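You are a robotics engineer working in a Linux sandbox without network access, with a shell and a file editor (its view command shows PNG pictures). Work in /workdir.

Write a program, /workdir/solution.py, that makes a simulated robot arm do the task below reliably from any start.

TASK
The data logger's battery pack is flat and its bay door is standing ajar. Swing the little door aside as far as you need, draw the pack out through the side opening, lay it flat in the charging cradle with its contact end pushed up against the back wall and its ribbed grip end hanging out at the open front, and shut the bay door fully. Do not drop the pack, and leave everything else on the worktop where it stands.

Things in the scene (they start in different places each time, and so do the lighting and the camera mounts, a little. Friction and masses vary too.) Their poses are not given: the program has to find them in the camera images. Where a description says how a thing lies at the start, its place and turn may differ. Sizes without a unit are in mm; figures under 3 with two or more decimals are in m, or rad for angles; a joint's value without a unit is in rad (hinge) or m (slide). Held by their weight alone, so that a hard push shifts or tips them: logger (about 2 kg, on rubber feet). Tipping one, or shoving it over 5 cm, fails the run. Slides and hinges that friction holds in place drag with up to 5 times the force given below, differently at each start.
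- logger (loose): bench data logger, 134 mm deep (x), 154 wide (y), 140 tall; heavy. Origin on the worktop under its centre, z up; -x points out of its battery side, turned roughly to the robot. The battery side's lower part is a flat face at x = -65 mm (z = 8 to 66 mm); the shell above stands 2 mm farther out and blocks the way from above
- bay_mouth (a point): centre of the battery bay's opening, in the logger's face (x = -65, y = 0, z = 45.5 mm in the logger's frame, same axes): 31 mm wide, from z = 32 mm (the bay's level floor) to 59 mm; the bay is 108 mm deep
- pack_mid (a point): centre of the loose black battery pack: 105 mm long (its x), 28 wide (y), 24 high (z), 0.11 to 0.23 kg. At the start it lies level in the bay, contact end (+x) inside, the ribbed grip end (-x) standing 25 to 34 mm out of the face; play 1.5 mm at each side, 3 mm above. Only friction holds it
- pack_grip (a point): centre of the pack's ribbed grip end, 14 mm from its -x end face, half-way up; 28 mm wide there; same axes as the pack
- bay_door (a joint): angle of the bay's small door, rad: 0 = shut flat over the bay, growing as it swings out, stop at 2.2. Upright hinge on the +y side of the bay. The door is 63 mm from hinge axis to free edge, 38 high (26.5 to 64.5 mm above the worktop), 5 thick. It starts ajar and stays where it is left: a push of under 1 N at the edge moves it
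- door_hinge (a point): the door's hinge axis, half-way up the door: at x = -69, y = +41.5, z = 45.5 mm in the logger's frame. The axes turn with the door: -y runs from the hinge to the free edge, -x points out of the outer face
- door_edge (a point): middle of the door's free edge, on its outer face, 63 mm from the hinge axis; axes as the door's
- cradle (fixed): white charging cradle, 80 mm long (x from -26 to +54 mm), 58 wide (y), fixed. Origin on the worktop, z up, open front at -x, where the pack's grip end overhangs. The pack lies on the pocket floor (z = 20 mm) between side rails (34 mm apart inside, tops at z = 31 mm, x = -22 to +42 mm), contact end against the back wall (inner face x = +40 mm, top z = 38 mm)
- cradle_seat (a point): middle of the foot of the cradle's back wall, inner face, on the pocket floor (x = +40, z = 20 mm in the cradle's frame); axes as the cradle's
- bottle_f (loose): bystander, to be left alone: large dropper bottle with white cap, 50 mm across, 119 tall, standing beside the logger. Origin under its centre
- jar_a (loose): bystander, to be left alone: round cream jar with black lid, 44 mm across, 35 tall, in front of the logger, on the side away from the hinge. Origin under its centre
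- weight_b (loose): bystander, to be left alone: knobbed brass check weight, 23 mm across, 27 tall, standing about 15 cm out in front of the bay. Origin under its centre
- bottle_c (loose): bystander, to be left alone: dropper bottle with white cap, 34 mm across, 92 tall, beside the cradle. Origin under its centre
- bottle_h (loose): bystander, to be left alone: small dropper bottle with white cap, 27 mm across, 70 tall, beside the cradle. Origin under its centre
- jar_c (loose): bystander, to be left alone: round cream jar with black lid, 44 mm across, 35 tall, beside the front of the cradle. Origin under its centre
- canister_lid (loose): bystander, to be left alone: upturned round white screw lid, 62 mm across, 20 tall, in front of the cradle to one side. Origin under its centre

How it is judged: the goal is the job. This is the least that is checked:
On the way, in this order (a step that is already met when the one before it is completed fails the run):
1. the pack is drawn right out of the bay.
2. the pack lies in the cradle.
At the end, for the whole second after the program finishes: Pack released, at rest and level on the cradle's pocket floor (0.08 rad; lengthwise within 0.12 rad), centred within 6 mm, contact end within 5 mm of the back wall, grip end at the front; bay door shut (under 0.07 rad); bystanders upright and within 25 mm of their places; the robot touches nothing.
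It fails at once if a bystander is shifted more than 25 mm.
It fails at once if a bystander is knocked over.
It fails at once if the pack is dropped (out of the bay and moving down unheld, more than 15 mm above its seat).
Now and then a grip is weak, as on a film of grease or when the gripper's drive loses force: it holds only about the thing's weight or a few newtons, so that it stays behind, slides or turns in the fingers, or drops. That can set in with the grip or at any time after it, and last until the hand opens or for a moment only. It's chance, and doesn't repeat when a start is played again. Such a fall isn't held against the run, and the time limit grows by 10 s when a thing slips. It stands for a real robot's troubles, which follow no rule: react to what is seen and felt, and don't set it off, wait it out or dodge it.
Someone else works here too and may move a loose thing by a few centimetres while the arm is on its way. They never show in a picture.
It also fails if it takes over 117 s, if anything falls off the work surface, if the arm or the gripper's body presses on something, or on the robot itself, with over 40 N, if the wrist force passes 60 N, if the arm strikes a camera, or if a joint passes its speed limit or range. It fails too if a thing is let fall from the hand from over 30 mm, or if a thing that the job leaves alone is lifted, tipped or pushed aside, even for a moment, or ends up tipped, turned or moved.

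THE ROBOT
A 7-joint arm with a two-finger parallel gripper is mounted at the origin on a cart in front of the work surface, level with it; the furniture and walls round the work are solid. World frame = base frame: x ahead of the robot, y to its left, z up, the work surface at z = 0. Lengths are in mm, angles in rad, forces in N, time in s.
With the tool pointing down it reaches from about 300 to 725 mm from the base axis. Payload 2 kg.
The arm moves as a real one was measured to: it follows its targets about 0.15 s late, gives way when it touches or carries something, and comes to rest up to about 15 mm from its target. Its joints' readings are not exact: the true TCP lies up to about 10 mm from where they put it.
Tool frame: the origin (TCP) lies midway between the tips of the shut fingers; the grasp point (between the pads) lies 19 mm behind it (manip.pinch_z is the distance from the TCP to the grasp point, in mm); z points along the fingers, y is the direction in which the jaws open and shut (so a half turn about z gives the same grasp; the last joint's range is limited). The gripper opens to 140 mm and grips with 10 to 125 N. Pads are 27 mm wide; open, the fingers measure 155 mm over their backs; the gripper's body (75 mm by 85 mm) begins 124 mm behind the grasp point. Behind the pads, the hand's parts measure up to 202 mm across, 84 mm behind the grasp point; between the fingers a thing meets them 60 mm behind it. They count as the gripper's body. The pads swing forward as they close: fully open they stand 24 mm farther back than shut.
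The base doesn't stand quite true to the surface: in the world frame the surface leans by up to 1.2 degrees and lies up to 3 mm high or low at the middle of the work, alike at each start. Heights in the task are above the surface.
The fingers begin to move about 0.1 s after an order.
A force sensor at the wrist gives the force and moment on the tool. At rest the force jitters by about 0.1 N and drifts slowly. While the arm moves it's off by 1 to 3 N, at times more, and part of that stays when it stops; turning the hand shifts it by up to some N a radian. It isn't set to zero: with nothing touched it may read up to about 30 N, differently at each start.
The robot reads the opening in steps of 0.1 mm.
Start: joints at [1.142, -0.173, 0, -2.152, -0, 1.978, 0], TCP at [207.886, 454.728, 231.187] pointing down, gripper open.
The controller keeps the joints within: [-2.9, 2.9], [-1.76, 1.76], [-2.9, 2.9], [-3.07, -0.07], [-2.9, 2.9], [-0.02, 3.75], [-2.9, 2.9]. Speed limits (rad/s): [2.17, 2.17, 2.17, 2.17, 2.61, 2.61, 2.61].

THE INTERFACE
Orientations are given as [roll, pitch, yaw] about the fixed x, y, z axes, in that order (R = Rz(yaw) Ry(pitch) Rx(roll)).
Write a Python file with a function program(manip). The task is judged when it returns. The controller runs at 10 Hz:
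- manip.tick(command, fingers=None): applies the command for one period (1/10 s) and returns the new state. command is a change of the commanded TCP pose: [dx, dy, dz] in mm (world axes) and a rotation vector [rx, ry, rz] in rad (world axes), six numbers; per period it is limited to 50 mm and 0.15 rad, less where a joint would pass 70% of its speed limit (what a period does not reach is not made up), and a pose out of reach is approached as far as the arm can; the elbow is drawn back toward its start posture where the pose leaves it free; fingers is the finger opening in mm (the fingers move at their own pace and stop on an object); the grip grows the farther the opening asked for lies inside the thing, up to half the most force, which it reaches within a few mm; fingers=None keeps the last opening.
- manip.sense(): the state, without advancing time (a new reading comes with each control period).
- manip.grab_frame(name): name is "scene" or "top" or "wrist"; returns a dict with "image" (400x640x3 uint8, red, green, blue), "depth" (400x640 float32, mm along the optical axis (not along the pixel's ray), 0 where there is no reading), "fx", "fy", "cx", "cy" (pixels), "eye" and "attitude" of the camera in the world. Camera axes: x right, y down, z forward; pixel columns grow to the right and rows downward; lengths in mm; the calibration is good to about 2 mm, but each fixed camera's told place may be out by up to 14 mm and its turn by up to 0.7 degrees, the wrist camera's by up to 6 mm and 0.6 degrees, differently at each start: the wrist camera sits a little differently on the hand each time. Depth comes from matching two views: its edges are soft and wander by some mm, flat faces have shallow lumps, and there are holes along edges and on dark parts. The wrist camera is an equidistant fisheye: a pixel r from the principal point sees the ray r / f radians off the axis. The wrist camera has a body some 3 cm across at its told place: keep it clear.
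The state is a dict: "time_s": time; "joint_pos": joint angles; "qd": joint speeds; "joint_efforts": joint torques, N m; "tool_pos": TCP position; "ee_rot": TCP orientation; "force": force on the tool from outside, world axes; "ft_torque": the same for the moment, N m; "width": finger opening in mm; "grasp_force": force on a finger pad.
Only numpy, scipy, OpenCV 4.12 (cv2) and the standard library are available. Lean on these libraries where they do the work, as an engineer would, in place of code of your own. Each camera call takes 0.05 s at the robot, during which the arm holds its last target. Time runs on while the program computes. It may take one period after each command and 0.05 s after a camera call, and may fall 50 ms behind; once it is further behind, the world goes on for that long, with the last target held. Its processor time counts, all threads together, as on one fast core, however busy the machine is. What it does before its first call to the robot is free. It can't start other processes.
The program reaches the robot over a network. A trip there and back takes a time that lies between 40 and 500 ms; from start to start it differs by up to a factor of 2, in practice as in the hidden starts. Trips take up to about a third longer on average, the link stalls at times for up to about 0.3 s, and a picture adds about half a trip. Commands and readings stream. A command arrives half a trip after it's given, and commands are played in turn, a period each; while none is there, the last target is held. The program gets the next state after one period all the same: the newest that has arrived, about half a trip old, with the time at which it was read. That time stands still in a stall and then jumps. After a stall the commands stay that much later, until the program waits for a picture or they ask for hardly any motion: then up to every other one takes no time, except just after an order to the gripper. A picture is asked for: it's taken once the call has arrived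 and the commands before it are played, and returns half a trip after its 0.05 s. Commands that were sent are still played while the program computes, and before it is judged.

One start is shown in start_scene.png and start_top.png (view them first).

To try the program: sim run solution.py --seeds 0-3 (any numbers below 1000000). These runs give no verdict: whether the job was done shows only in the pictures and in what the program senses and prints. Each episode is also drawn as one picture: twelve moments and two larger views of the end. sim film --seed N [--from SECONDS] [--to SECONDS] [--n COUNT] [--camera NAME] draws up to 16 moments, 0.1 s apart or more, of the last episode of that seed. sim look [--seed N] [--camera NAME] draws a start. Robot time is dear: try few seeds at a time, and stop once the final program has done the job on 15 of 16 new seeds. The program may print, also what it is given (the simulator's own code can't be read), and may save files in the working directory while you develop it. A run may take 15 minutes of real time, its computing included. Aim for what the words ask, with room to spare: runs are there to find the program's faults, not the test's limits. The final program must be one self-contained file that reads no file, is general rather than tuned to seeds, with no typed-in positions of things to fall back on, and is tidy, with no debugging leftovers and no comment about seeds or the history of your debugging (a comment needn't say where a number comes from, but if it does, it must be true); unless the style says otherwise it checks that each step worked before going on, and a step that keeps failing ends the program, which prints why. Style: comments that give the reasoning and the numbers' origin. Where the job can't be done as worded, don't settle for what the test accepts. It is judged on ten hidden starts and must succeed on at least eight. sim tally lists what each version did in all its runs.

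View /workdir/start_scene.png

View /workdir/start_top.png

```bash
cd /workdir; ls -la; sim --help; sim run --help; sim film --help; sim look --help; nproc; python3 -c "import matplotlib; print('mpl')"; python3 --version
```

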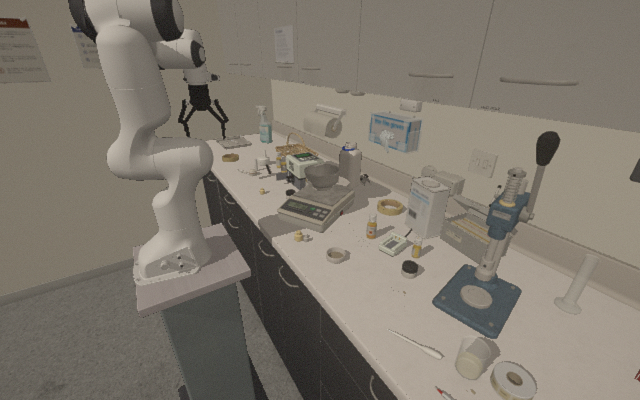

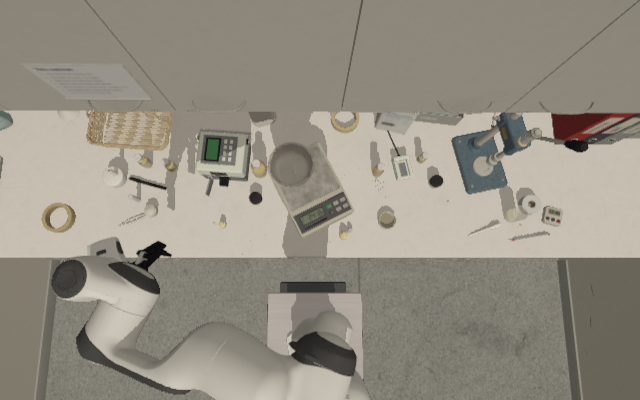

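```text
total 704
drwxr-xr-x  3 agent agent   4096 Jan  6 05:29 .
drwxr-xr-x 23 root  root    4096 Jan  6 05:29 ..
drwxr-xr-x  2 agent agent   4096 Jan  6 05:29 pics
-rw-r--r--  1 agent agent 401734 Jan  1  1970 start_scene.png
-rw-r--r--  1 agent agent 303056 Jan  1  1970 start_top.png
usage: sim [-h] {run,look,film,tally} ...

positional arguments:
  {run,look,film,tally}

options:
  -h, --help            show this help message and exit
usage: sim run [-h] [--seeds SEEDS] [--film] program

positional arguments:
  program

options:
  -h, --help     show this help message and exit
  --seeds SEEDS
  --film
usage: sim film [-h] [--seed SEED] [--from START] [--to STOP] [--n N]
                [--camera CAMERA]

options:
  -h, --help       show this help message and exit
  --seed SEED
  --from START
  --to STOP
  --n N
  --camera CAMERA
usage: sim look [-h] [--seed SEED] [--camera CAMERA]

options:
  -h, --help       show this help message and exit
  --seed SEED
  --camera CAMERA
4
Python 3.13.15
Traceback (most recent call last):
  File "<string>", line 1, in <module>
    import matplotlib; print('mpl')
    ^^^^^^^^^^^^^^^^^
ModuleNotFoundError: No module named 'matplotlib'
```

```bash
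cd /workdir; for s in 0 1 2 3; do sim look --seed $s --camera top; done; sim look --seed 0 --camera wrist; sim look --seed 0; ls pics
```

```text
picture: /workdir/pics/look_1.png
picture: /workdir/pics/look_2.png
picture: /workdir/pics/look_3.png
picture: /workdir/pics/look_4.png
picture: /workdir/pics/look_5.png
picture: /workdir/pics/look_6.png
look_1.png
look_2.png
look_3.png
look_4.png
look_5.png
look_6.png
```

```bash
cd /workdir; python3 -c "
import cv2,numpy as np
ims=[cv2.imread(f'pics/look_{i}.png') for i in range(1,7)]
print([i.shape for i in ims])
c=[cv2.resize(i[80:280,60:380],None,fx=3,fy=3,interpolation=cv2.INTER_CUBIC) for i in ims[:4]]
cv2.imwrite('a.png',np.vstack([np.hstack(c[:2]),np.hstack(c[2:])]))
"
```

View /workdir/a.png

View /workdir/pics/look_5.png

```text
[(400, 640, 3), (400, 640, 3), (400, 640, 3), (400, 640, 3), (400, 640, 3), (400, 640, 3)]
```

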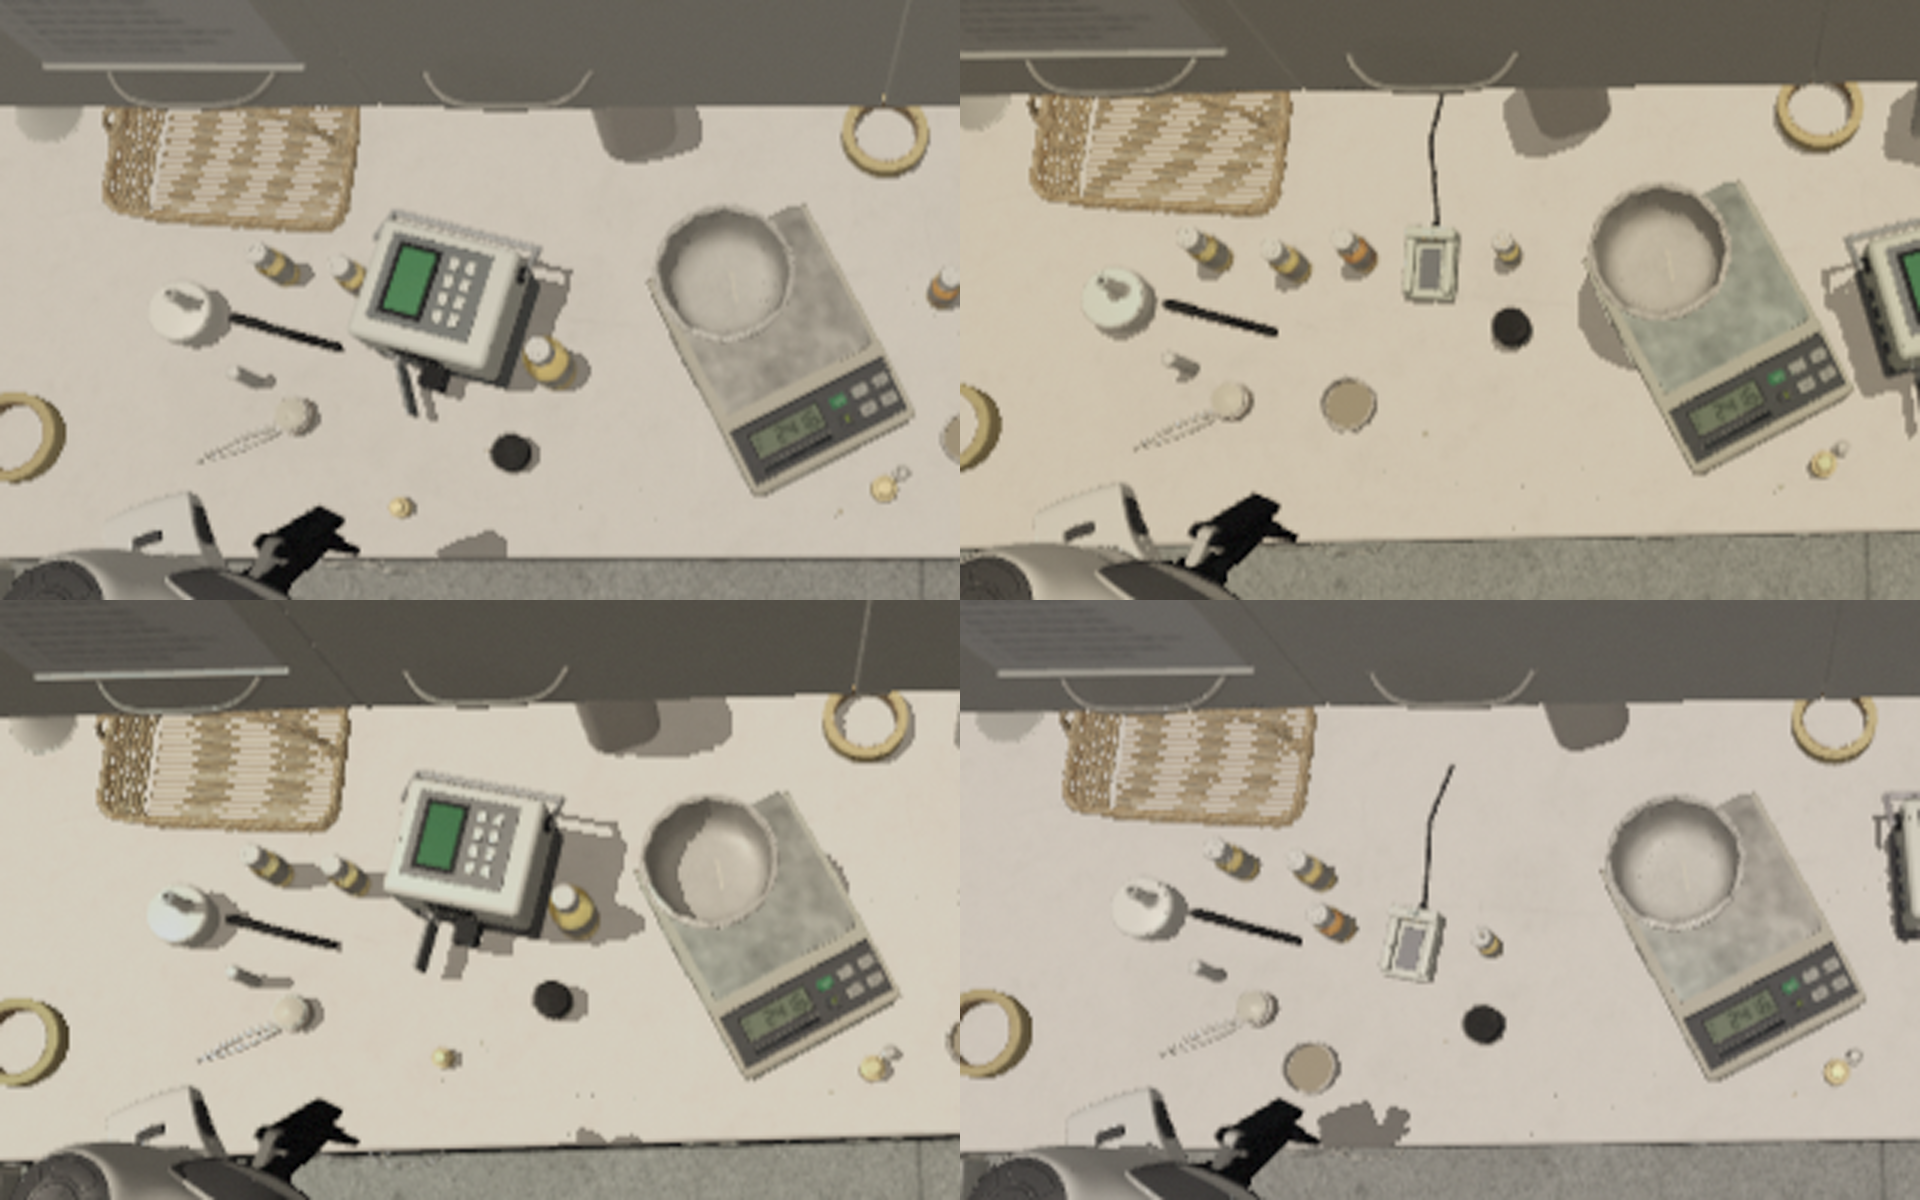

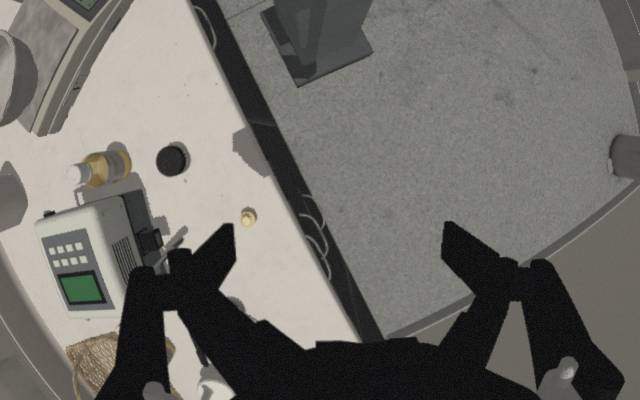

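```bash
cd /workdir; mkdir -p d; cat > probe0.py <<'E'
import pickle,time,numpy as np,os
def program(manip):
    s=manip.sense(); print(s, manip.pinch_z, [a for a in dir(manip) if not a.startswith('_')])
    out={'s':s}
    for n in ['top','scene','wrist']:
        f=manip.grab_frame(n); out[n]=f
        print(n,{k:v for k,v in f.items() if k not in('image','depth')},manip.sense()['time_s'])
    pickle.dump(out,open('d/start_%d.pkl'%len(os.listdir('d')),'wb'))
E
time sim run probe0.py --seeds 0-1; ls d pics
```

```text
seed 0: ran (2.52 s)
  peaks (forces smoothed over 0.04 s; joint_speed as a share of its limit): {'wrist_N': 0.07, 'joint_speed': 0.0}
  printed:
    {'time_s': 0.0, 'joint_pos': array([ 1.14199595e+00, -1.74288974e-01,  8.08123218e-06, -2.15407357e+00,
           -1.87979395e-07,  1.97835576e+00,  7.88832554e-06]), 'qd': array([-0.00229235, -0.00110958, -0.00169065, -0.00038088,  0.00122979,
            0.00436289,  0.00028538]), 'joint_efforts': array([-2.30845299e-02, -2.53489133e+01, -1.41035513e-01,  2.43260740e+01,
            6.48316748e-01,  2.69785851e+00,  6.40492363e-02]), 'tool_pos': array([207.50807993, 453.90617252, 230.51350318]), 'ee_rot': array([3.14159107e+00, 1.42883366e-03, 1.14199609e+00]), 'force': array([  4.60398019,   8.88141917, -14.87845424]), 'ft_torque': array([ 0.20925797, -0.27269774, -0.09922104]), 'grasp_force': 0.0, 'width': 139.996} 18.8 ['MotionError', 'grab_frame', 'pinch_z', 'sense', 'tick']
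    top {'fx': 394.66742414155374, 'fy': 394.66742414155374, 'cx': 313.63998136958145, 'cy': 202.1097484138657, 'eye': array([ 229.80699972,   58.89752022, 1351.58043529]), 'attitude': array([-2.94750566, -0.01502463, -1.58107124])} 0.2667
    scene {'fx': 285.9278553069037, 'fy': 285.9278553069037, 'cx': 316.48574088012435, 'cy': 199.5160240429872, 'eye': array([ -29.6744198 , -868.28132851,  568.53906945]), 'attitude': array([-2.03592983,  0.0323799 , -0.52276585])} 0.6917
    wrist {'fx': 320.8984727384966, 'fy': 320.8984727384966, 'cx': 320.5070546388725, 'cy': 198.5456569874123, 'eye': array([190.72478094, 389.46430758, 453.88322212]), 'attitude': array([2.94329001e+00, 5.30322618e-04, 2.71200335e+00])} 1.1
seed 1: ran (2.73 s)
  peaks (forces smoothed over 0.04 s; joint_speed as a share of its limit): {'wrist_N': 0.07, 'joint_speed': 0.0}
  printed:
    {'time_s': 0.0, 'joint_pos': array([ 1.14200102e+00, -1.74284325e-01,  1.00592180e-06, -2.15407862e+00,
            1.24519442e-06,  1.97836918e+00, -2.13962473e-06]), 'qd': array([-0.00194951, -0.00023889,  0.00278238,  0.00164735,  0.00152408,
            0.00258327,  0.00095707]), 'joint_efforts': array([-1.94940105e-02, -2.53221964e+01, -1.28191738e-01,  2.43578775e+01,
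            6.72115801e-01,  2.70811966e+00,  6.36309219e-02]), 'tool_pos': array([207.50931274, 453.90788733, 230.50997001]), 'ee_rot': array([-3.14159168e+00,  1.42511379e-03,  1.14200366e+00]), 'force': array([ 1.33158845, -8.44369464, -3.8359841 ]), 'ft_torque': array([-0.09039804,  0.03051989, -0.10885627]), 'grasp_force': 0.0, 'width': 139.996} 18.8 ['MotionError', 'grab_frame', 'pinch_z', 'sense', 'tick']
    top {'fx': 394.66742414155374, 'fy': 394.66742414155374, 'cx': 313.63998136958145, 'cy': 202.1097484138657, 'eye': array([ 219.626138  ,   51.06972706, 1340.91733026]), 'attitude': array([-2.97117166, -0.01283661, -1.58950383])} 0.325
    scene {'fx': 285.9278553069037, 'fy': 285.9278553069037, 'cx': 316.48574088012435, 'cy': 199.5160240429872, 'eye': array([ -10.07281976, -847.63571175,  563.12953933]), 'attitude': array([-2.03617048e+00,  8.86449170e-04, -5.18992727e-01])} 0.8
    wrist {'fx': 320.8984727384966, 'fy': 320.8984727384966, 'cx': 320.5070546388725, 'cy': 198.5456569874123, 'eye': array([190.72787986, 389.46255056, 453.88510723]), 'attitude': array([2.94328998e+00, 5.30322490e-04, 2.71200316e+00])} 1.275
2 run
d:
start_0.pkl
start_1.pkl

pics:
look_1.png
look_2.png
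look_3.png
look_4.png
look_5.png
look_6.png

real	0m4.052s
user	0m0.018s
sys	0m0.009s
```

```bash
cd /workdir; cat > util.py <<'E'
import pickle,numpy as np,cv2
from scipy.spatial.transform import Rotation as Rot
def R(e): return Rot.from_euler('xyz',e).as_matrix()
def cloud(f,fish):
    v,u=np.mgrid[:400,:640]; x=(u-f['cx'])/f['fx']; y=(v-f['cy'])/f['fy']
    if fish:
        r=np.hypot(x,y)+1e-9; k=np.tan(np.minimum(r,1.5))/r; x=x*k;y=y*k
    d=f['depth']; P=np.dstack([x*d,y*d,d])@R(f['attitude']).T+f['eye']; P[d<=0]=np.nan
    return P
def cm(z,a,b):
    c=cv2.applyColorMap((np.clip((np.nan_to_num(z)-a)/(b-a),0,1)*255).astype(np.uint8),cv2.COLORMAP_TURBO); c[np.isnan(z)]=0; return c
E
python3 -c "
from util import *
d=pickle.load(open('d/start_0.pkl','rb'))
s=d['s'];f=d['wrist'];Rt=R(s['ee_rot'])
print(Rt.T@(f['eye']-s['tool_pos']));print(Rt.T@R(f['attitude']))
rows=[]
for n in ['top','scene','wrist']:
  P=cloud(d[n],n=='wrist'); rows.append(np.hstack([d[n]['image'][...,::-1],cm(P[...,2],-20,160),cm(P[...,0],200,1000)]))
cv2.imwrite('a.png',np.vstack(rows))
P=cloud(d['top'],0)
for uv in [(215,175),(290,180),(405,170),(300,257),(300,112),(300,100),(300,50),(300,10),(193,249)]: print(uv,P[uv[1],uv[0]])
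P=cloud(d['scene'],0)
for uv in [(400,90),(400,30),(500,110),(480,140),(480,200),(395,130),(320,122)]: print(uv,P[uv[1],uv[0]])
"
```

View /workdir/a.png

```text
[ -65.90488677   11.53016274 -223.2757615 ]
[[ 7.89825382e-04  9.80119667e-01  1.98405683e-01]
 [-9.99999549e-01  6.69442733e-04  6.73826649e-04]
 [ 5.27609508e-04 -1.98406126e-01  9.80119753e-01]]
(215, 175) [559.99696182 351.37476847 130.22753389]
(290, 180) [550.22867012 114.08343559  98.23407105]
(405, 170) [ 601.4941479  -283.34006411   28.13474978]
(300, 257) [305.8268088   84.19043972  -2.90914275]
(300, 112) [622.32103797  74.135222   469.22543957]
(300, 100) [611.63267904  72.54419627 555.55843258]
(300, 50) [618.00953576  69.13427854 734.98547779]
(300, 10) [615.21910987  67.13530264 841.41919103]
(193, 249) [335.87128828 446.57738826   2.09249639]
(400, 90) [nan nan nan]
(400, 30) [ 609.49600458 -211.10178044  623.5797488 ]
(500, 110) [ 954.02912717 -335.14322029  393.97524242]
(480, 140) [ 961.21281649 -288.17390685  284.74610758]
(480, 200) [nan nan nan]
(395, 130) [862.36443728  28.1416319  276.04526283]
(320, 122) [824.90711312 595.9958313  223.6890916 ]
```

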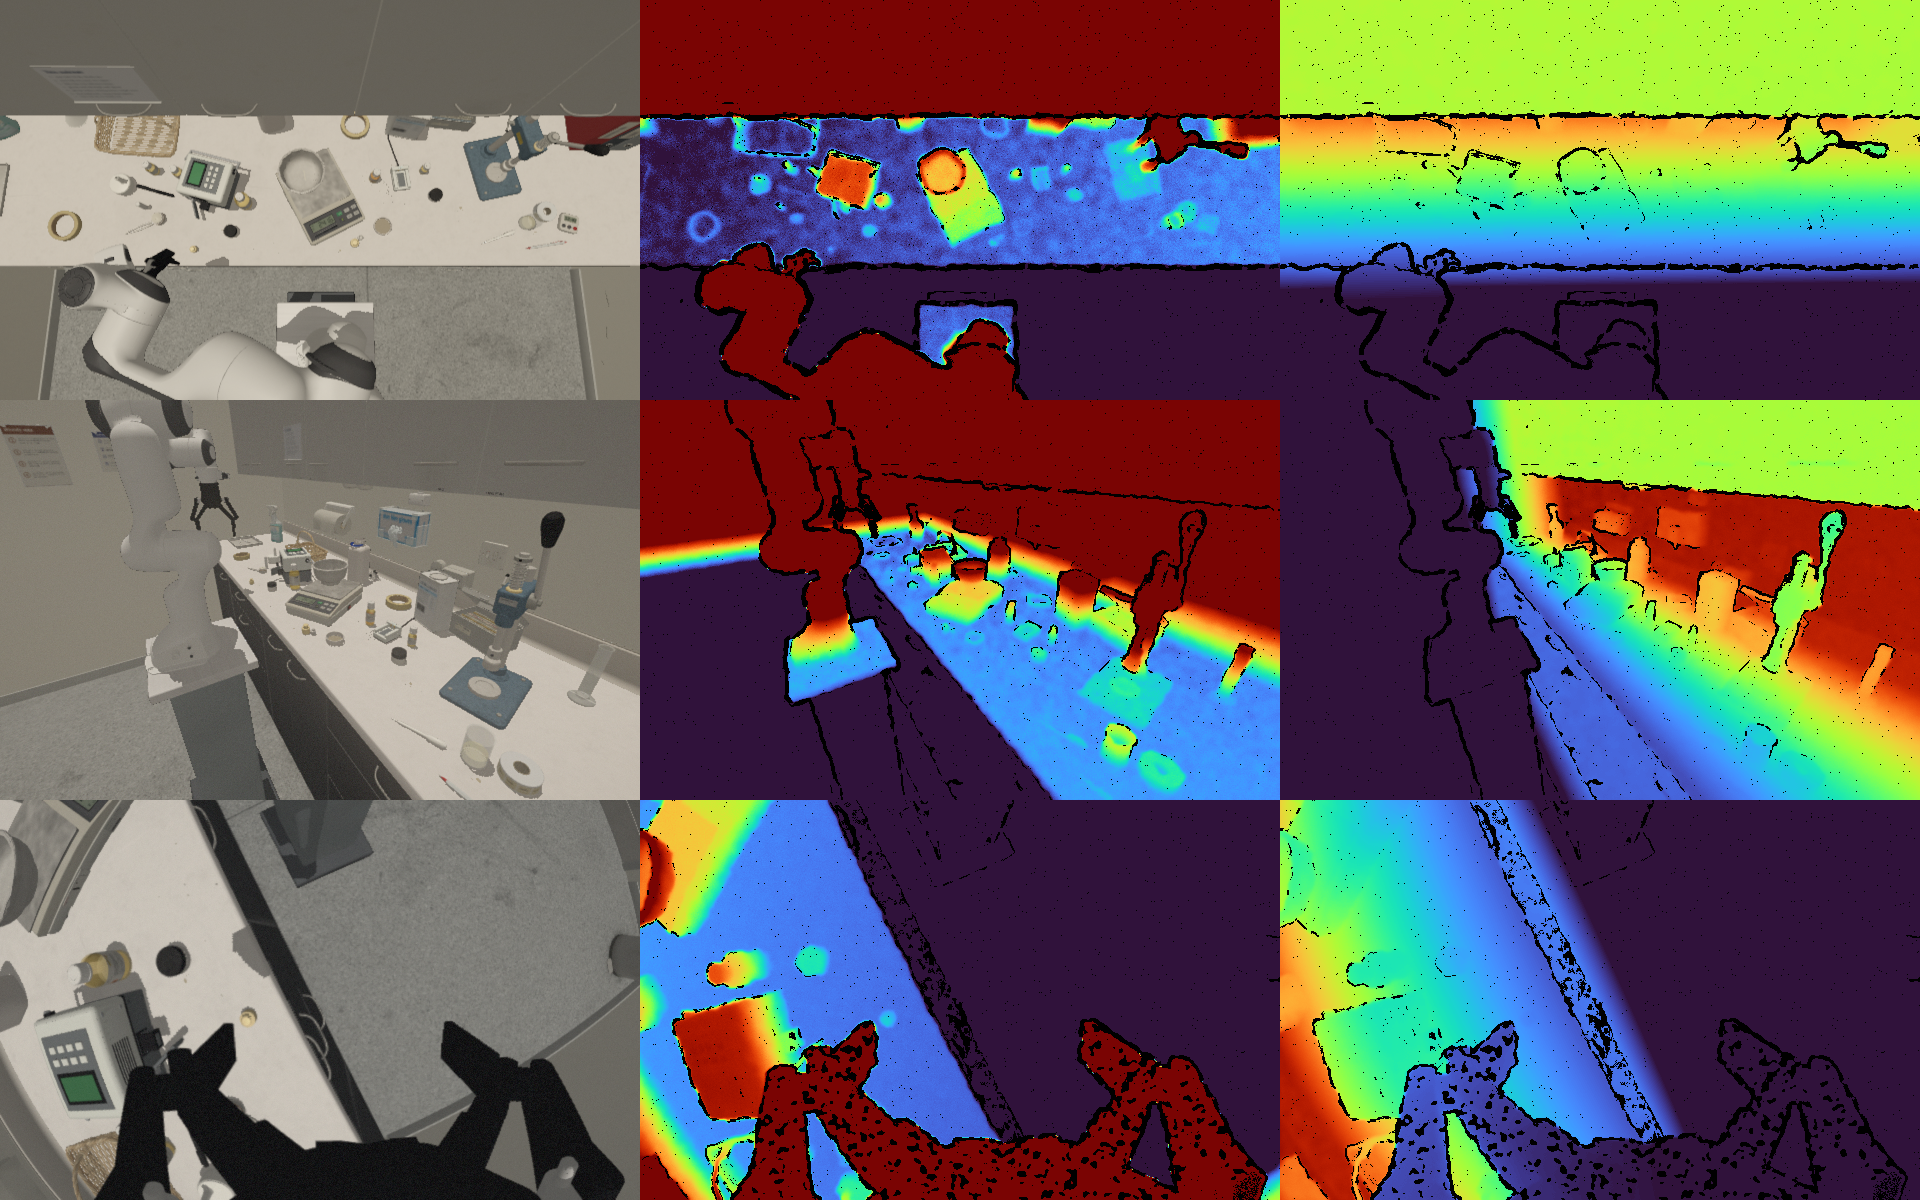

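```bash
cd /workdir; cat > probe0.py <<'E'
import pickle,os
def program(manip):
    out={'s':manip.sense(),'top':manip.grab_frame('top')}
    pickle.dump(out,open('d/start_%d.pkl'%len(os.listdir('d')),'wb'))
E
sim run probe0.py --seeds 2-9 >/dev/null; cat > t1.py <<'E'
from util import *
rows=[]
for i in range(10):
    f=pickle.load(open(f'd/start_{i}.pkl','rb'))['top']; P=cloud(f,0)
    m=(P[...,0]>330)&(P[...,0]<750)&(abs(P[...,1])<600)&(abs(P[...,2])<30); Q=P[m]
    k=np.ones(len(Q),bool)
    for t in (10,5,3,3):
        A=np.c_[Q[:,:2],np.ones(len(Q))]; c=np.linalg.lstsq(A[k],Q[k,2],rcond=None)[0]; k=abs(A@c-Q[:,2])<t
    print(c,np.std((A@c-Q[:,2])[k]))
    H=P[...,2]-P[...,:2]@c[:2]-c[2]
    rows.append(cv2.resize(np.hstack([f['image'][100:270,140:470,::-1],cm(H,-10,150)[100:270,140:470]]),None,fx=1.5,fy=1.5))
cv2.imwrite('a.png',np.hstack([np.vstack(rows[:5]),np.vstack(rows[5:])]))
E
python3 t1.py
```

View /workdir/a.png

```text
[-0.00815413 -0.01328953  1.30655892] 1.6684047805000497
[-5.36472760e-03 -7.36118252e-03 -1.59646769e+01] 1.6642431410662635
[ 4.22002790e-04 -9.79560826e-03  4.16448766e+00] 1.6684315450900922
[-9.89620250e-03 -2.24924409e-02  1.32466219e+01] 1.668269442337837
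[-4.95646814e-03 -1.22265784e-02 -1.24700075e+01] 1.666304299739591
[-4.62287455e-03 -1.50849525e-02 -9.96960237e+00] 1.671268857232048
[-0.00237443 -0.02145917  1.50616342] 1.662659010832454
[ 0.00755896 -0.01364691 -4.9639082 ] 1.6571678862923256
[ 4.15150288e-05 -1.62839069e-02 -1.72845031e+00] 1.6656696930081452
[-4.72511184e-03 -1.46136531e-02  8.55297244e+00] 1.672826274370225
```

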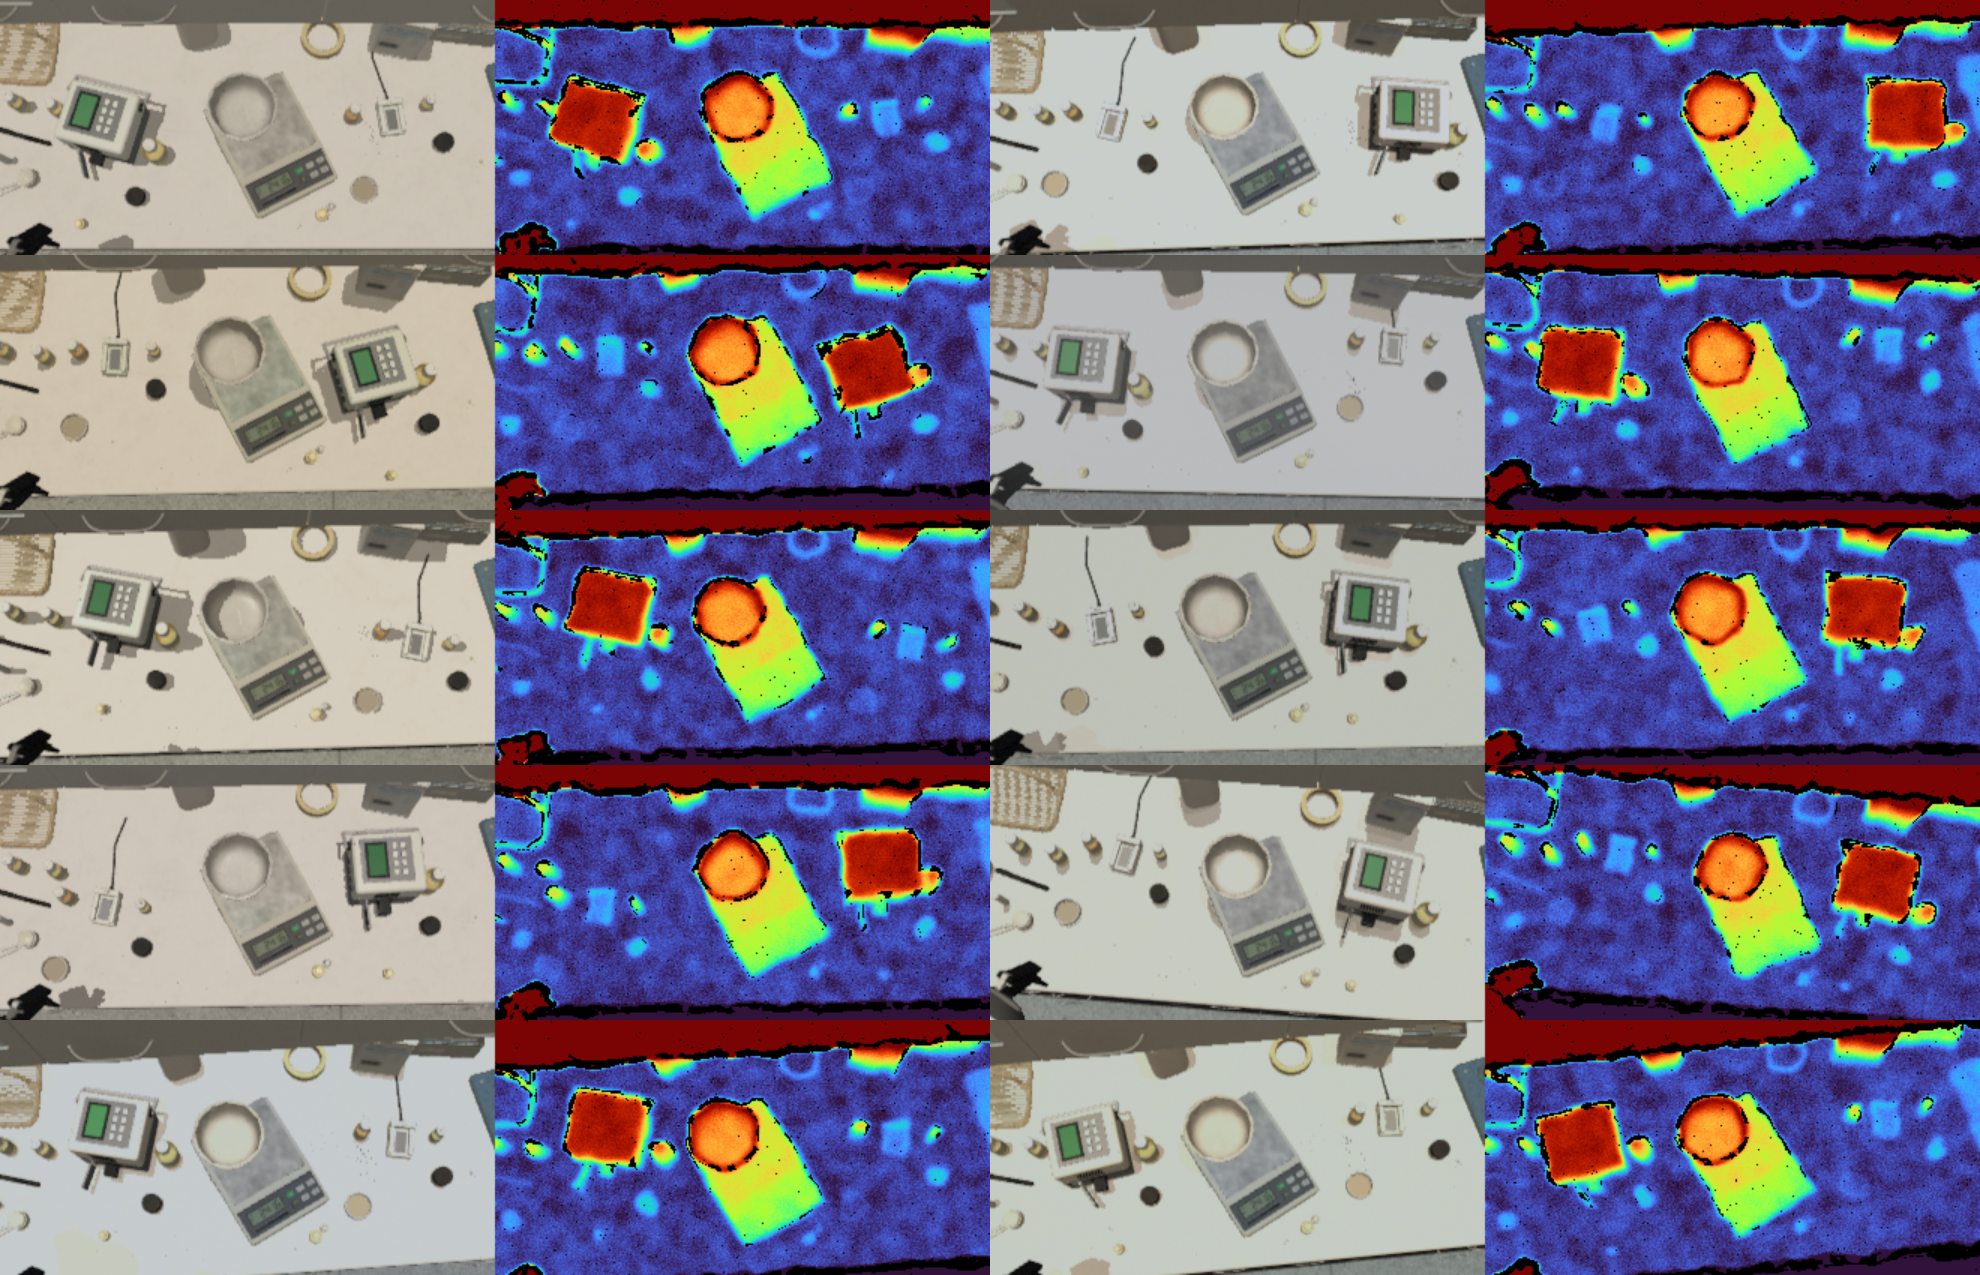

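```bash
cd /workdir; cat > base.py <<'E'
import numpy as np, cv2
from scipy import ndimage, optimize
from scipy.spatial.transform import Rotation as Rot

def rot(e): return Rot.from_euler('xyz',e).as_matrix()
def rotz(a): return rot([0,0,a])
def cloud(f,fish):
    v,u=np.mgrid[:400,:640]; x=(u-f['cx'])/f['fx']; y=(v-f['cy'])/f['fy']
    if fish:
        r=np.hypot(x,y)+1e-9; k=np.tan(np.minimum(r,1.5))/r; x=x*k;y=y*k
    d=f['depth']; P=np.dstack([x*d,y*d,d])@rot(f['attitude']).T+f['eye']; P[d<=0]=np.nan
    return P
def survey(f):
    P=cloud(f,0); ok=(P[...,0]>300)&(P[...,0]<760)&(abs(P[...,1])<650)&(P[...,2]>-50)&(P[...,2]<200)
    Q=P[ok]; col=f['image'][ok].astype(float)
    k=abs(Q[:,2])<35; A=np.c_[Q[:,:2],np.ones(len(Q))]
    for t in (10,5,3,3):
        c=np.linalg.lstsq(A[k],Q[k,2],rcond=None)[0]; k=abs(A@c-Q[:,2])<t
    H=np.full(ok.shape,np.nan); H[ok]=Q[:,2]-A@c
    m=cv2.morphologyEx((abs(H-138)<12).astype(np.uint8),cv2.MORPH_CLOSE,np.ones((2,2)))
    m=cv2.morphologyEx(m,cv2.MORPH_OPEN,np.ones((7,7)))
    lab,n=ndimage.label(m); best=None
    im=f['image'].astype(float); green=im[...,1]>1.25*np.maximum(im[...,0],im[...,2])
    i=np.argmax(ndimage.sum(green,lab,range(1,n+1)))+1
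    (cx,cy),(w,h),a=cv2.minAreaRect(P[(lab==i)&ok][:,:2].astype(np.float32))
    logger=(cx,cy,(np.radians(a)+np.pi/4)%(np.pi/2)-np.pi/4,w,h)
    lab,n=ndimage.label(cv2.morphologyEx((H>13).astype(np.uint8),cv2.MORPH_OPEN,np.ones((3,3))))
    c=[]
    for i,sl in enumerate(ndimage.find_objects(lab),1):
        k=lab==i
        if k.sum()<100 or k.sum()>900: continue
        (cx,cy),(w,h),a=cv2.minAreaRect(P[k&ok][:,:2].astype(np.float32))
        if w<h: w,h,a=h,w,a+90
        yaw=(np.radians(a)+np.pi/2)%np.pi-np.pi/2
        c.append((abs(w-80)+abs(h-58)+2*abs(np.percentile(H[k&ok],80)-28),cx,cy,yaw,w,h,np.percentile(H[k&ok],80)))
    c.sort()
    return logger,c[0][1:],c
E
python3 -c "
from base import *
import pickle
np.set_printoptions(precision=2,suppress=True,linewidth=200)
for i in range(10):
  l,c,a=survey(pickle.load(open(f'd/start_{i}.pkl','rb'))['top']);print(np.array(l),np.array(c),np.array([x[0] for x in a[:3]]))
"
cat base.py - > probe1.py <<'E'
import pickle,os
def tool(yaw,t): return rotz(yaw)@rot([0,-t,0])@rot([np.pi,0,0])
def program(manip):
    s=manip.sense(); cp=s['tool_pos'].copy(); cR=rot(s['ee_rot']); log=[]; fr=[]
    def tick(d,w=None):
        nonlocal cp,cR
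        s=manip.tick(d,w); cp=cp+d[:3]; cR=Rot.from_rotvec(d[3:]).as_matrix()@cR; log.append((cp.copy(),cR.copy(),s)); return s
    def go(p,R,w=None,v=200,hold=8):
        d=np.r_[p-cp,Rot.from_matrix(R@cR.T).as_rotvec()]
        n=int(max(np.linalg.norm(d[:3])/v*15,np.linalg.norm(d[3:])/0.06,3))
        u=np.diff((1-np.cos(np.linspace(0,np.pi,n+1)))/2)
        for k in u: tick(d*k,w)
        for k in range(hold): s=tick(np.zeros(6),w)
        print('%.1f'%s['time_s'],(s['tool_pos']-cp).round(1),Rot.from_matrix(rot(s['ee_rot'])@cR.T).as_rotvec().round(3),s['force'].round(1),s['ft_torque'].round(2),s['joint_pos'].round(2),s['width'])
    def snap():
        f=manip.grab_frame('wrist'); fr.append((f,tick(np.zeros(6))))
    L,C,_=survey(manip.grab_frame('top'))
    def at(o,p): return np.array([o[0],o[1],0])+rotz(o[2])@p
    go(at(L,[-190,0,170]),tool(L[2],.5),70); snap()
    go(at(L,[-150,0,110]),tool(L[2],.5),70); snap()
    for w in (50,28,0):
        go(at(L,[-150,0,110]),tool(L[2],.5),w,hold=5); snap()
    # small steps
    p=at(L,[-150,0,110])
    for ax in range(3):
        for k in (3,6,9,6,3,0):
            q=p.copy(); q[ax]+=k; go(q,cR,hold=4)
    go(at(L,[-190,0,190]),tool(L[2],.5),70,hold=0)
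    go(at(C,[-100,0,190]),tool(C[2],.5),70); snap()
    go(at(C,[-70,0,100]),tool(C[2],.5),70); snap()
    go(at(C,[-60,0,70]),tool(C[2],.5),28); snap()
    pickle.dump((L,C,log,fr),open('d/p1_%d.pkl'%sum(x.startswith('p1') for x in os.listdir('d')),'wb'))
E
sim run probe1.py --seeds 0-1
```

```text
[546.58 381.83  -0.26 145.18 135.36] [ 578.67 -268.51    0.1    77.35   64.76   25.87] [13.68 45.16 59.62]
[ 513.56 -217.06    0.31  134.71  155.42] [585.86 366.81   0.05  93.62  60.66  30.21] [20.69 50.16 57.71]
[593.92 342.97  -0.26 145.73 128.69] [ 518.07 -337.52   -0.23   83.21   59.54   26.96] [ 6.82 62.5  69.72]
[ 563.31 -258.51    0.05  124.45  154.21] [505.07 380.8   -0.09  83.08  61.51  26.51] [ 9.56 56.46 56.68]
[590.09 330.28  -0.19 139.73 130.7 ] [ 554.47 -315.09   -0.21   84.45   60.34   26.62] [ 9.56 47.66 60.09]
[ 531.44 -341.03   -0.07  158.44  134.23] [574.4  348.23  -0.27  87.53  55.97  24.67] [16.23 43.66 54.61]
[532.4  378.24  -0.01 150.28 130.7 ] [ 628.68 -317.73   -0.1    84.2    65.54   27.93] [11.89 56.72 57.58]
[ 559.45 -256.8    -0.12  157.77  124.16] [561.2  348.46   0.17  82.05  67.52  26.06] [15.45 52.62 53.53]
[ 573.06 -240.25   -0.19  156.99  135.76] [625.74 353.31  -0.03  85.63  59.89  25.56] [12.41 62.04 62.59]
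[560.76 357.23   0.16 133.47 143.75] [ 582.57 -333.29    0.01   94.06   66.75   26.07] [26.68 49.4  54.  ]
seed 0: stopped at 23.17 s: the program stopped with an error, or used up its computing time (23.17 s)
  peaks (forces smoothed over 0.04 s; joint_speed as a share of its limit): {'wrist_N': 2.27, 'joint_speed': 0.46}
  printed:
    Traceback (most recent call last):
      File "/workdir/probe1.py", line 65, in program
        go(at(L,[-190,0,190]),tool(L[2],.5),70,hold=0)
        ~~^^^^^^^^^^^^^^^^^^^^^^^^^^^^^^^^^^^^^^^^^^^^
      File "/workdir/probe1.py", line 51, in go
        print('%.1f'%s['time_s'],(s['tool_pos']-cp).round(1),Rot.from_matrix(rot(s['ee_rot'])@cR.T).as_rotvec().round(3),s['force'].round(1),s['ft_torque'].round(2),s['joint_pos'].round(2),s['width'])
                     ^
    UnboundLocalError: cannot access local variable 's' where it is not associated with a value
    3.5 [-5.5  0.8 -2.8] [0.012 0.019 0.014] [  8.5   3.8 -12.5] [0.36 1.04 0.02] [ 0.97 -0.04  0.13 -2.26 -0.6   2.25  1.73] 70.06
    5.3 [-3.  -5.6 -3.2] [-0.017  0.018 -0.005] [  8.6   3.6 -12.5] [0.45 1.03 0.03] [ 0.98  0.1   0.04 -2.25 -0.7   2.35  1.78] 70.06
    6.7 [-3.2 -5.3 -3.1] [-0.018  0.017 -0.004] [  8.7   3.6 -12.6] [0.46 1.04 0.03] [ 0.99  0.1   0.02 -2.25 -0.7   2.35  1.78] 49.972
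    8.0 [-2.9 -5.5 -2.9] [-0.019  0.016 -0.004] [  8.7   3.8 -12.6] [0.46 1.03 0.03] [ 1.01  0.1   0.01 -2.25 -0.7   2.35  1.78] 28.024
    9.3 [-2.7 -5.6 -2.8] [-0.02   0.015 -0.004] [  8.6   3.8 -12.4] [0.45 1.03 0.03] [ 1.02  0.1  -0.   -2.25 -0.7   2.35  1.78] 0.0
    10.6 [-3.4 -7.1 -2.4] [-0.019  0.013 -0.008] [  8.6   3.7 -12.4] [0.45 1.03 0.02] [ 1.03  0.1  -0.01 -2.25 -0.7   2.35  1.78] 0.0
    11.2 [-3.9 -7.6 -1.4] [-0.016  0.012 -0.012] [  8.6   3.6 -12.6] [0.45 1.04 0.02] [ 1.03  0.1  -0.02 -2.25 -0.7   2.35  1.78] 0.0
    12.0 [-4.4 -8.1 -0.5] [-0.013  0.01  -0.016] [  9.1   3.6 -12.6] [0.46 1.02 0.03] [ 1.03  0.1  -0.03 -2.25 -0.7   2.36  1.78] 0.0
    12.7 [-3.2 -6.1 -0.5] [-0.013  0.01  -0.011] [  8.4   3.6 -12.5] [0.45 1.05 0.03] [ 1.04  0.1  -0.03 -2.25 -0.7   2.36  1.78] 0.0
    13.4 [-2.  -4.4 -0.5] [-0.013  0.01  -0.007] [  8.4   3.7 -12.5] [0.45 1.06 0.03] [ 1.04  0.1  -0.03 -2.25 -0.7   2.36  1.78] 0.0
    14.1 [-0.9 -2.9 -0.7] [-0.013  0.01  -0.002] [  8.4   4.  -12.4] [0.45 1.07 0.03] [ 1.05  0.1  -0.03 -2.25 -0.7   2.36  1.78] 0.0
    14.8 [-2.1 -4.9 -0.8] [-0.014  0.011  0.   ] [  8.6   3.7 -12.6] [0.44 1.06 0.03] [ 1.05  0.1  -0.03 -2.25 -0.7   2.36  1.78] 0.0
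    15.4 [-3.2 -6.4 -0.5] [-0.013  0.01   0.003] [  8.7   3.9 -12.4] [0.43 1.06 0.03] [ 1.05  0.1  -0.03 -2.25 -0.7   2.36  1.78] 0.0
    16.2 [-3.4 -6.5  1.1] [-0.01   0.008  0.006] [  8.5   3.9 -12.5] [0.43 1.06 0.03] [ 1.05  0.1  -0.03 -2.25 -0.7   2.36  1.78] 0.0
    16.9 [-1.9 -4.6  0.9] [-0.011  0.008  0.003] [  8.7   3.6 -12.4] [0.41 1.05 0.03] [ 1.06  0.1  -0.04 -2.24 -0.7   2.36  1.78] 0.0
    17.6 [-1.  -3.   0.6] [-0.011  0.008  0.001] [  8.6   3.6 -12.8] [0.41 1.05 0.02] [ 1.06  0.1  -0.04 -2.25 -0.7   2.36  1.78] 0.0
    18.3 [-0.8 -2.7 -1. ] [-0.015  0.01  -0.002] [  8.5   3.5 -12.6] [0.43 1.06 0.02] [ 1.06  0.1  -0.04 -2.25 -0.7   2.36  1.78] 0.0
    19.0 [-0.8 -2.9 -4.1] [-0.015  0.01  -0.002] [  8.6   3.5 -12.5] [0.44 1.05 0.03] [ 1.06  0.1  -0.04 -2.25 -0.7   2.36  1.78] 0.0
    19.6 [-0.4 -2.2 -5.2] [-0.012  0.008 -0.002] [  8.7   3.9 -12.2] [0.43 1.04 0.03] [ 1.06  0.1  -0.04 -2.25 -0.7   2.36  1.78] 0.0
    20.4 [ 0.2 -1.1 -5. ] [-0.007  0.005 -0.002] [  8.5   3.4 -12.2] [0.42 1.06 0.02] [ 1.06  0.09 -0.04 -2.25 -0.7   2.36  1.78] 0.0
    21.1 [ 0.3 -0.9 -1.4] [-0.006  0.005 -0.002] [  8.8   3.6 -12.5] [0.42 1.06 0.02] [ 1.06  0.09 -0.04 -2.25 -0.7   2.36  1.78] 0.0
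    21.8 [-0.6 -2.4 -0. ] [-0.009  0.007 -0.002] [  8.8   4.  -12.4] [0.42 1.07 0.02] [ 1.06  0.09 -0.04 -2.25 -0.7   2.36  1.78] 0.0
    22.4 [-1.6 -4.1  1.3] [-0.012  0.009 -0.002] [  8.8   4.  -12.5] [0.44 1.06 0.03] [ 1.06  0.09 -0.04 -2.26 -0.7   2.36  1.78] 0.0
seed 1: stopped at 26.72 s: the program stopped with an error, or used up its computing time (26.72 s)
  peaks (forces smoothed over 0.04 s; joint_speed as a share of its limit): {'wrist_N': 1.86, 'joint_speed': 0.29}
  printed:
    Traceback (most recent call last):
      File "/workdir/probe1.py", line 65, in program
        go(at(L,[-190,0,190]),tool(L[2],.5),70,hold=0)
        ~~^^^^^^^^^^^^^^^^^^^^^^^^^^^^^^^^^^^^^^^^^^^^
      File "/workdir/probe1.py", line 51, in go
        print('%.1f'%s['time_s'],(s['tool_pos']-cp).round(1),Rot.from_matrix(rot(s['ee_rot'])@cR.T).as_rotvec().round(3),s['force'].round(1),s['ft_torque'].round(2),s['joint_pos'].round(2),s['width'])
                     ^
    UnboundLocalError: cannot access local variable 's' where it is not associated with a value
    6.6 [-0.9  6.8  1.7] [0.016 0.003 0.005] [-2.3 -9.3 -5.1] [-0.33  1.13 -0.18] [ 0.04 -0.9  -1.06 -2.71 -0.39  2.33 -0.94] 70.06
    8.5 [-2.6  6.  -1.6] [0.013 0.011 0.001] [-2.5 -9.5 -5.1] [-0.33  1.12 -0.18] [ 0.09 -0.55 -1.03 -2.77  0.    2.63 -1.21] 70.06
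    9.9 [0.2 6.3 1.2] [ 0.013 -0.001  0.   ] [-2.5 -9.2 -5.1] [-0.31  1.14 -0.18] [ 0.02 -0.5  -0.93 -2.77  0.15  2.63 -1.32] 49.972
    11.3 [0.5 4.3 0.9] [ 0.005 -0.003 -0.004] [-2.4 -9.2 -5.2] [-0.28  1.15 -0.18] [-0.07 -0.46 -0.83 -2.77  0.28  2.63 -1.41] 28.024
    12.7 [0.6 1.6 0.4] [-0.007 -0.005 -0.01 ] [-2.8 -9.2 -4.6] [-0.25  1.15 -0.16] [-0.15 -0.42 -0.73 -2.77  0.38  2.63 -1.48] 0.0
    14.1 [-0.7  1.2  0.6] [-0.011 -0.005 -0.012] [-2.5 -9.1 -4.9] [-0.24  1.14 -0.18] [-0.22 -0.39 -0.64 -2.76  0.46  2.62 -1.53] 0.0
    14.8 [-1.4  1.   0.4] [-0.012 -0.002 -0.012] [-2.4 -9.2 -5.1] [-0.24  1.14 -0.17] [-0.28 -0.37 -0.57 -2.75  0.51  2.61 -1.57] 0.0
    15.5 [-2.1  0.9  0.2] [-0.013 -0.    -0.012] [-2.5 -9.5 -5. ] [-0.24  1.13 -0.17] [-0.34 -0.35 -0.5  -2.74  0.56  2.6  -1.59] 0.0
    16.2 [-0.9 -0.3 -0.4] [-0.013  0.004 -0.012] [-2.9 -9.3 -4.9] [-0.25  1.15 -0.18] [-0.39 -0.33 -0.45 -2.74  0.59  2.59 -1.62] 0.0
    16.9 [-0.7 -0.8 -0.4] [-0.013  0.005 -0.011] [-2.5 -9.3 -5.2] [-0.25  1.15 -0.17] [-0.44 -0.33 -0.4  -2.74  0.61  2.57 -1.63] 0.0
    17.6 [-0.3 -1.3 -0.2] [-0.012  0.006 -0.011] [-2.7 -9.3 -5.1] [-0.25  1.14 -0.17] [-0.49 -0.33 -0.36 -2.74  0.62  2.56 -1.65] 0.0
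    18.3 [-0.6 -2.  -0.4] [-0.011  0.008 -0.009] [-2.4 -9.2 -4.9] [-0.24  1.14 -0.17] [-0.52 -0.33 -0.32 -2.74  0.64  2.55 -1.66] 0.0
    19.0 [-0.6 -2.4 -1.3] [-0.011  0.01  -0.008] [-2.5 -9.3 -5. ] [-0.25  1.12 -0.17] [-0.55 -0.33 -0.29 -2.75  0.65  2.55 -1.66] 0.0
    19.7 [-0.6 -2.8 -2.4] [-0.01   0.012 -0.008] [-2.9 -9.4 -4.8] [-0.24  1.12 -0.17] [-0.57 -0.33 -0.26 -2.75  0.66  2.55 -1.67] 0.0
    20.4 [-1.7 -1.3 -2.4] [-0.012  0.012 -0.011] [-2.6 -9.4 -5.1] [-0.26  1.13 -0.17] [-0.58 -0.33 -0.25 -2.75  0.66  2.55 -1.67] 0.0
    21.1 [-3.1 -0.1 -2.1] [-0.015  0.01  -0.012] [-2.6 -9.5 -5. ] [-0.25  1.14 -0.18] [-0.6  -0.33 -0.24 -2.75  0.67  2.55 -1.68] 0.0
    21.8 [-3.4  0.7 -0.7] [-0.016  0.008 -0.012] [-2.3 -9.4 -5. ] [-0.25  1.13 -0.18] [-0.61 -0.33 -0.23 -2.75  0.68  2.54 -1.69] 0.0
    22.5 [-2.6 -0.4 -2.4] [-0.015  0.008 -0.011] [-2.6 -9.3 -4.8] [-0.24  1.13 -0.18] [-0.63 -0.33 -0.22 -2.74  0.68  2.53 -1.69] 0.0
    23.2 [-1.9 -1.  -3.5] [-0.015  0.008 -0.009] [-2.4 -9.3 -5. ] [-0.25  1.12 -0.18] [-0.64 -0.33 -0.21 -2.74  0.68  2.53 -1.69] 0.0
    23.9 [-1.2 -1.6 -4.7] [-0.015  0.007 -0.007] [-2.4 -9.2 -4.9] [-0.25  1.13 -0.18] [-0.65 -0.33 -0.2  -2.73  0.68  2.52 -1.69] 0.0
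    24.6 [-1.1 -1.6 -1.2] [-0.014  0.007 -0.006] [-2.6 -9.2 -5.1] [-0.25  1.13 -0.17] [-0.65 -0.33 -0.19 -2.73  0.68  2.52 -1.69] 0.0
    25.3 [-1.5 -1.1  1.1] [-0.012  0.008 -0.008] [-2.5 -9.2 -4.9] [-0.25  1.14 -0.17] [-0.66 -0.33 -0.19 -2.73  0.68  2.52 -1.69] 0.0
    26.0 [-1.7  0.4  1.3] [-0.007  0.009 -0.007] [-2.4 -9.2 -5.2] [-0.25  1.14 -0.17] [-0.66 -0.32 -0.19 -2.73  0.69  2.52 -1.7 ] 0.0
seed 0 drawn, picture: /workdir/pics/film_12_0.png
seed 1 drawn, picture: /workdir/pics/film_12_1.png
2 run
```

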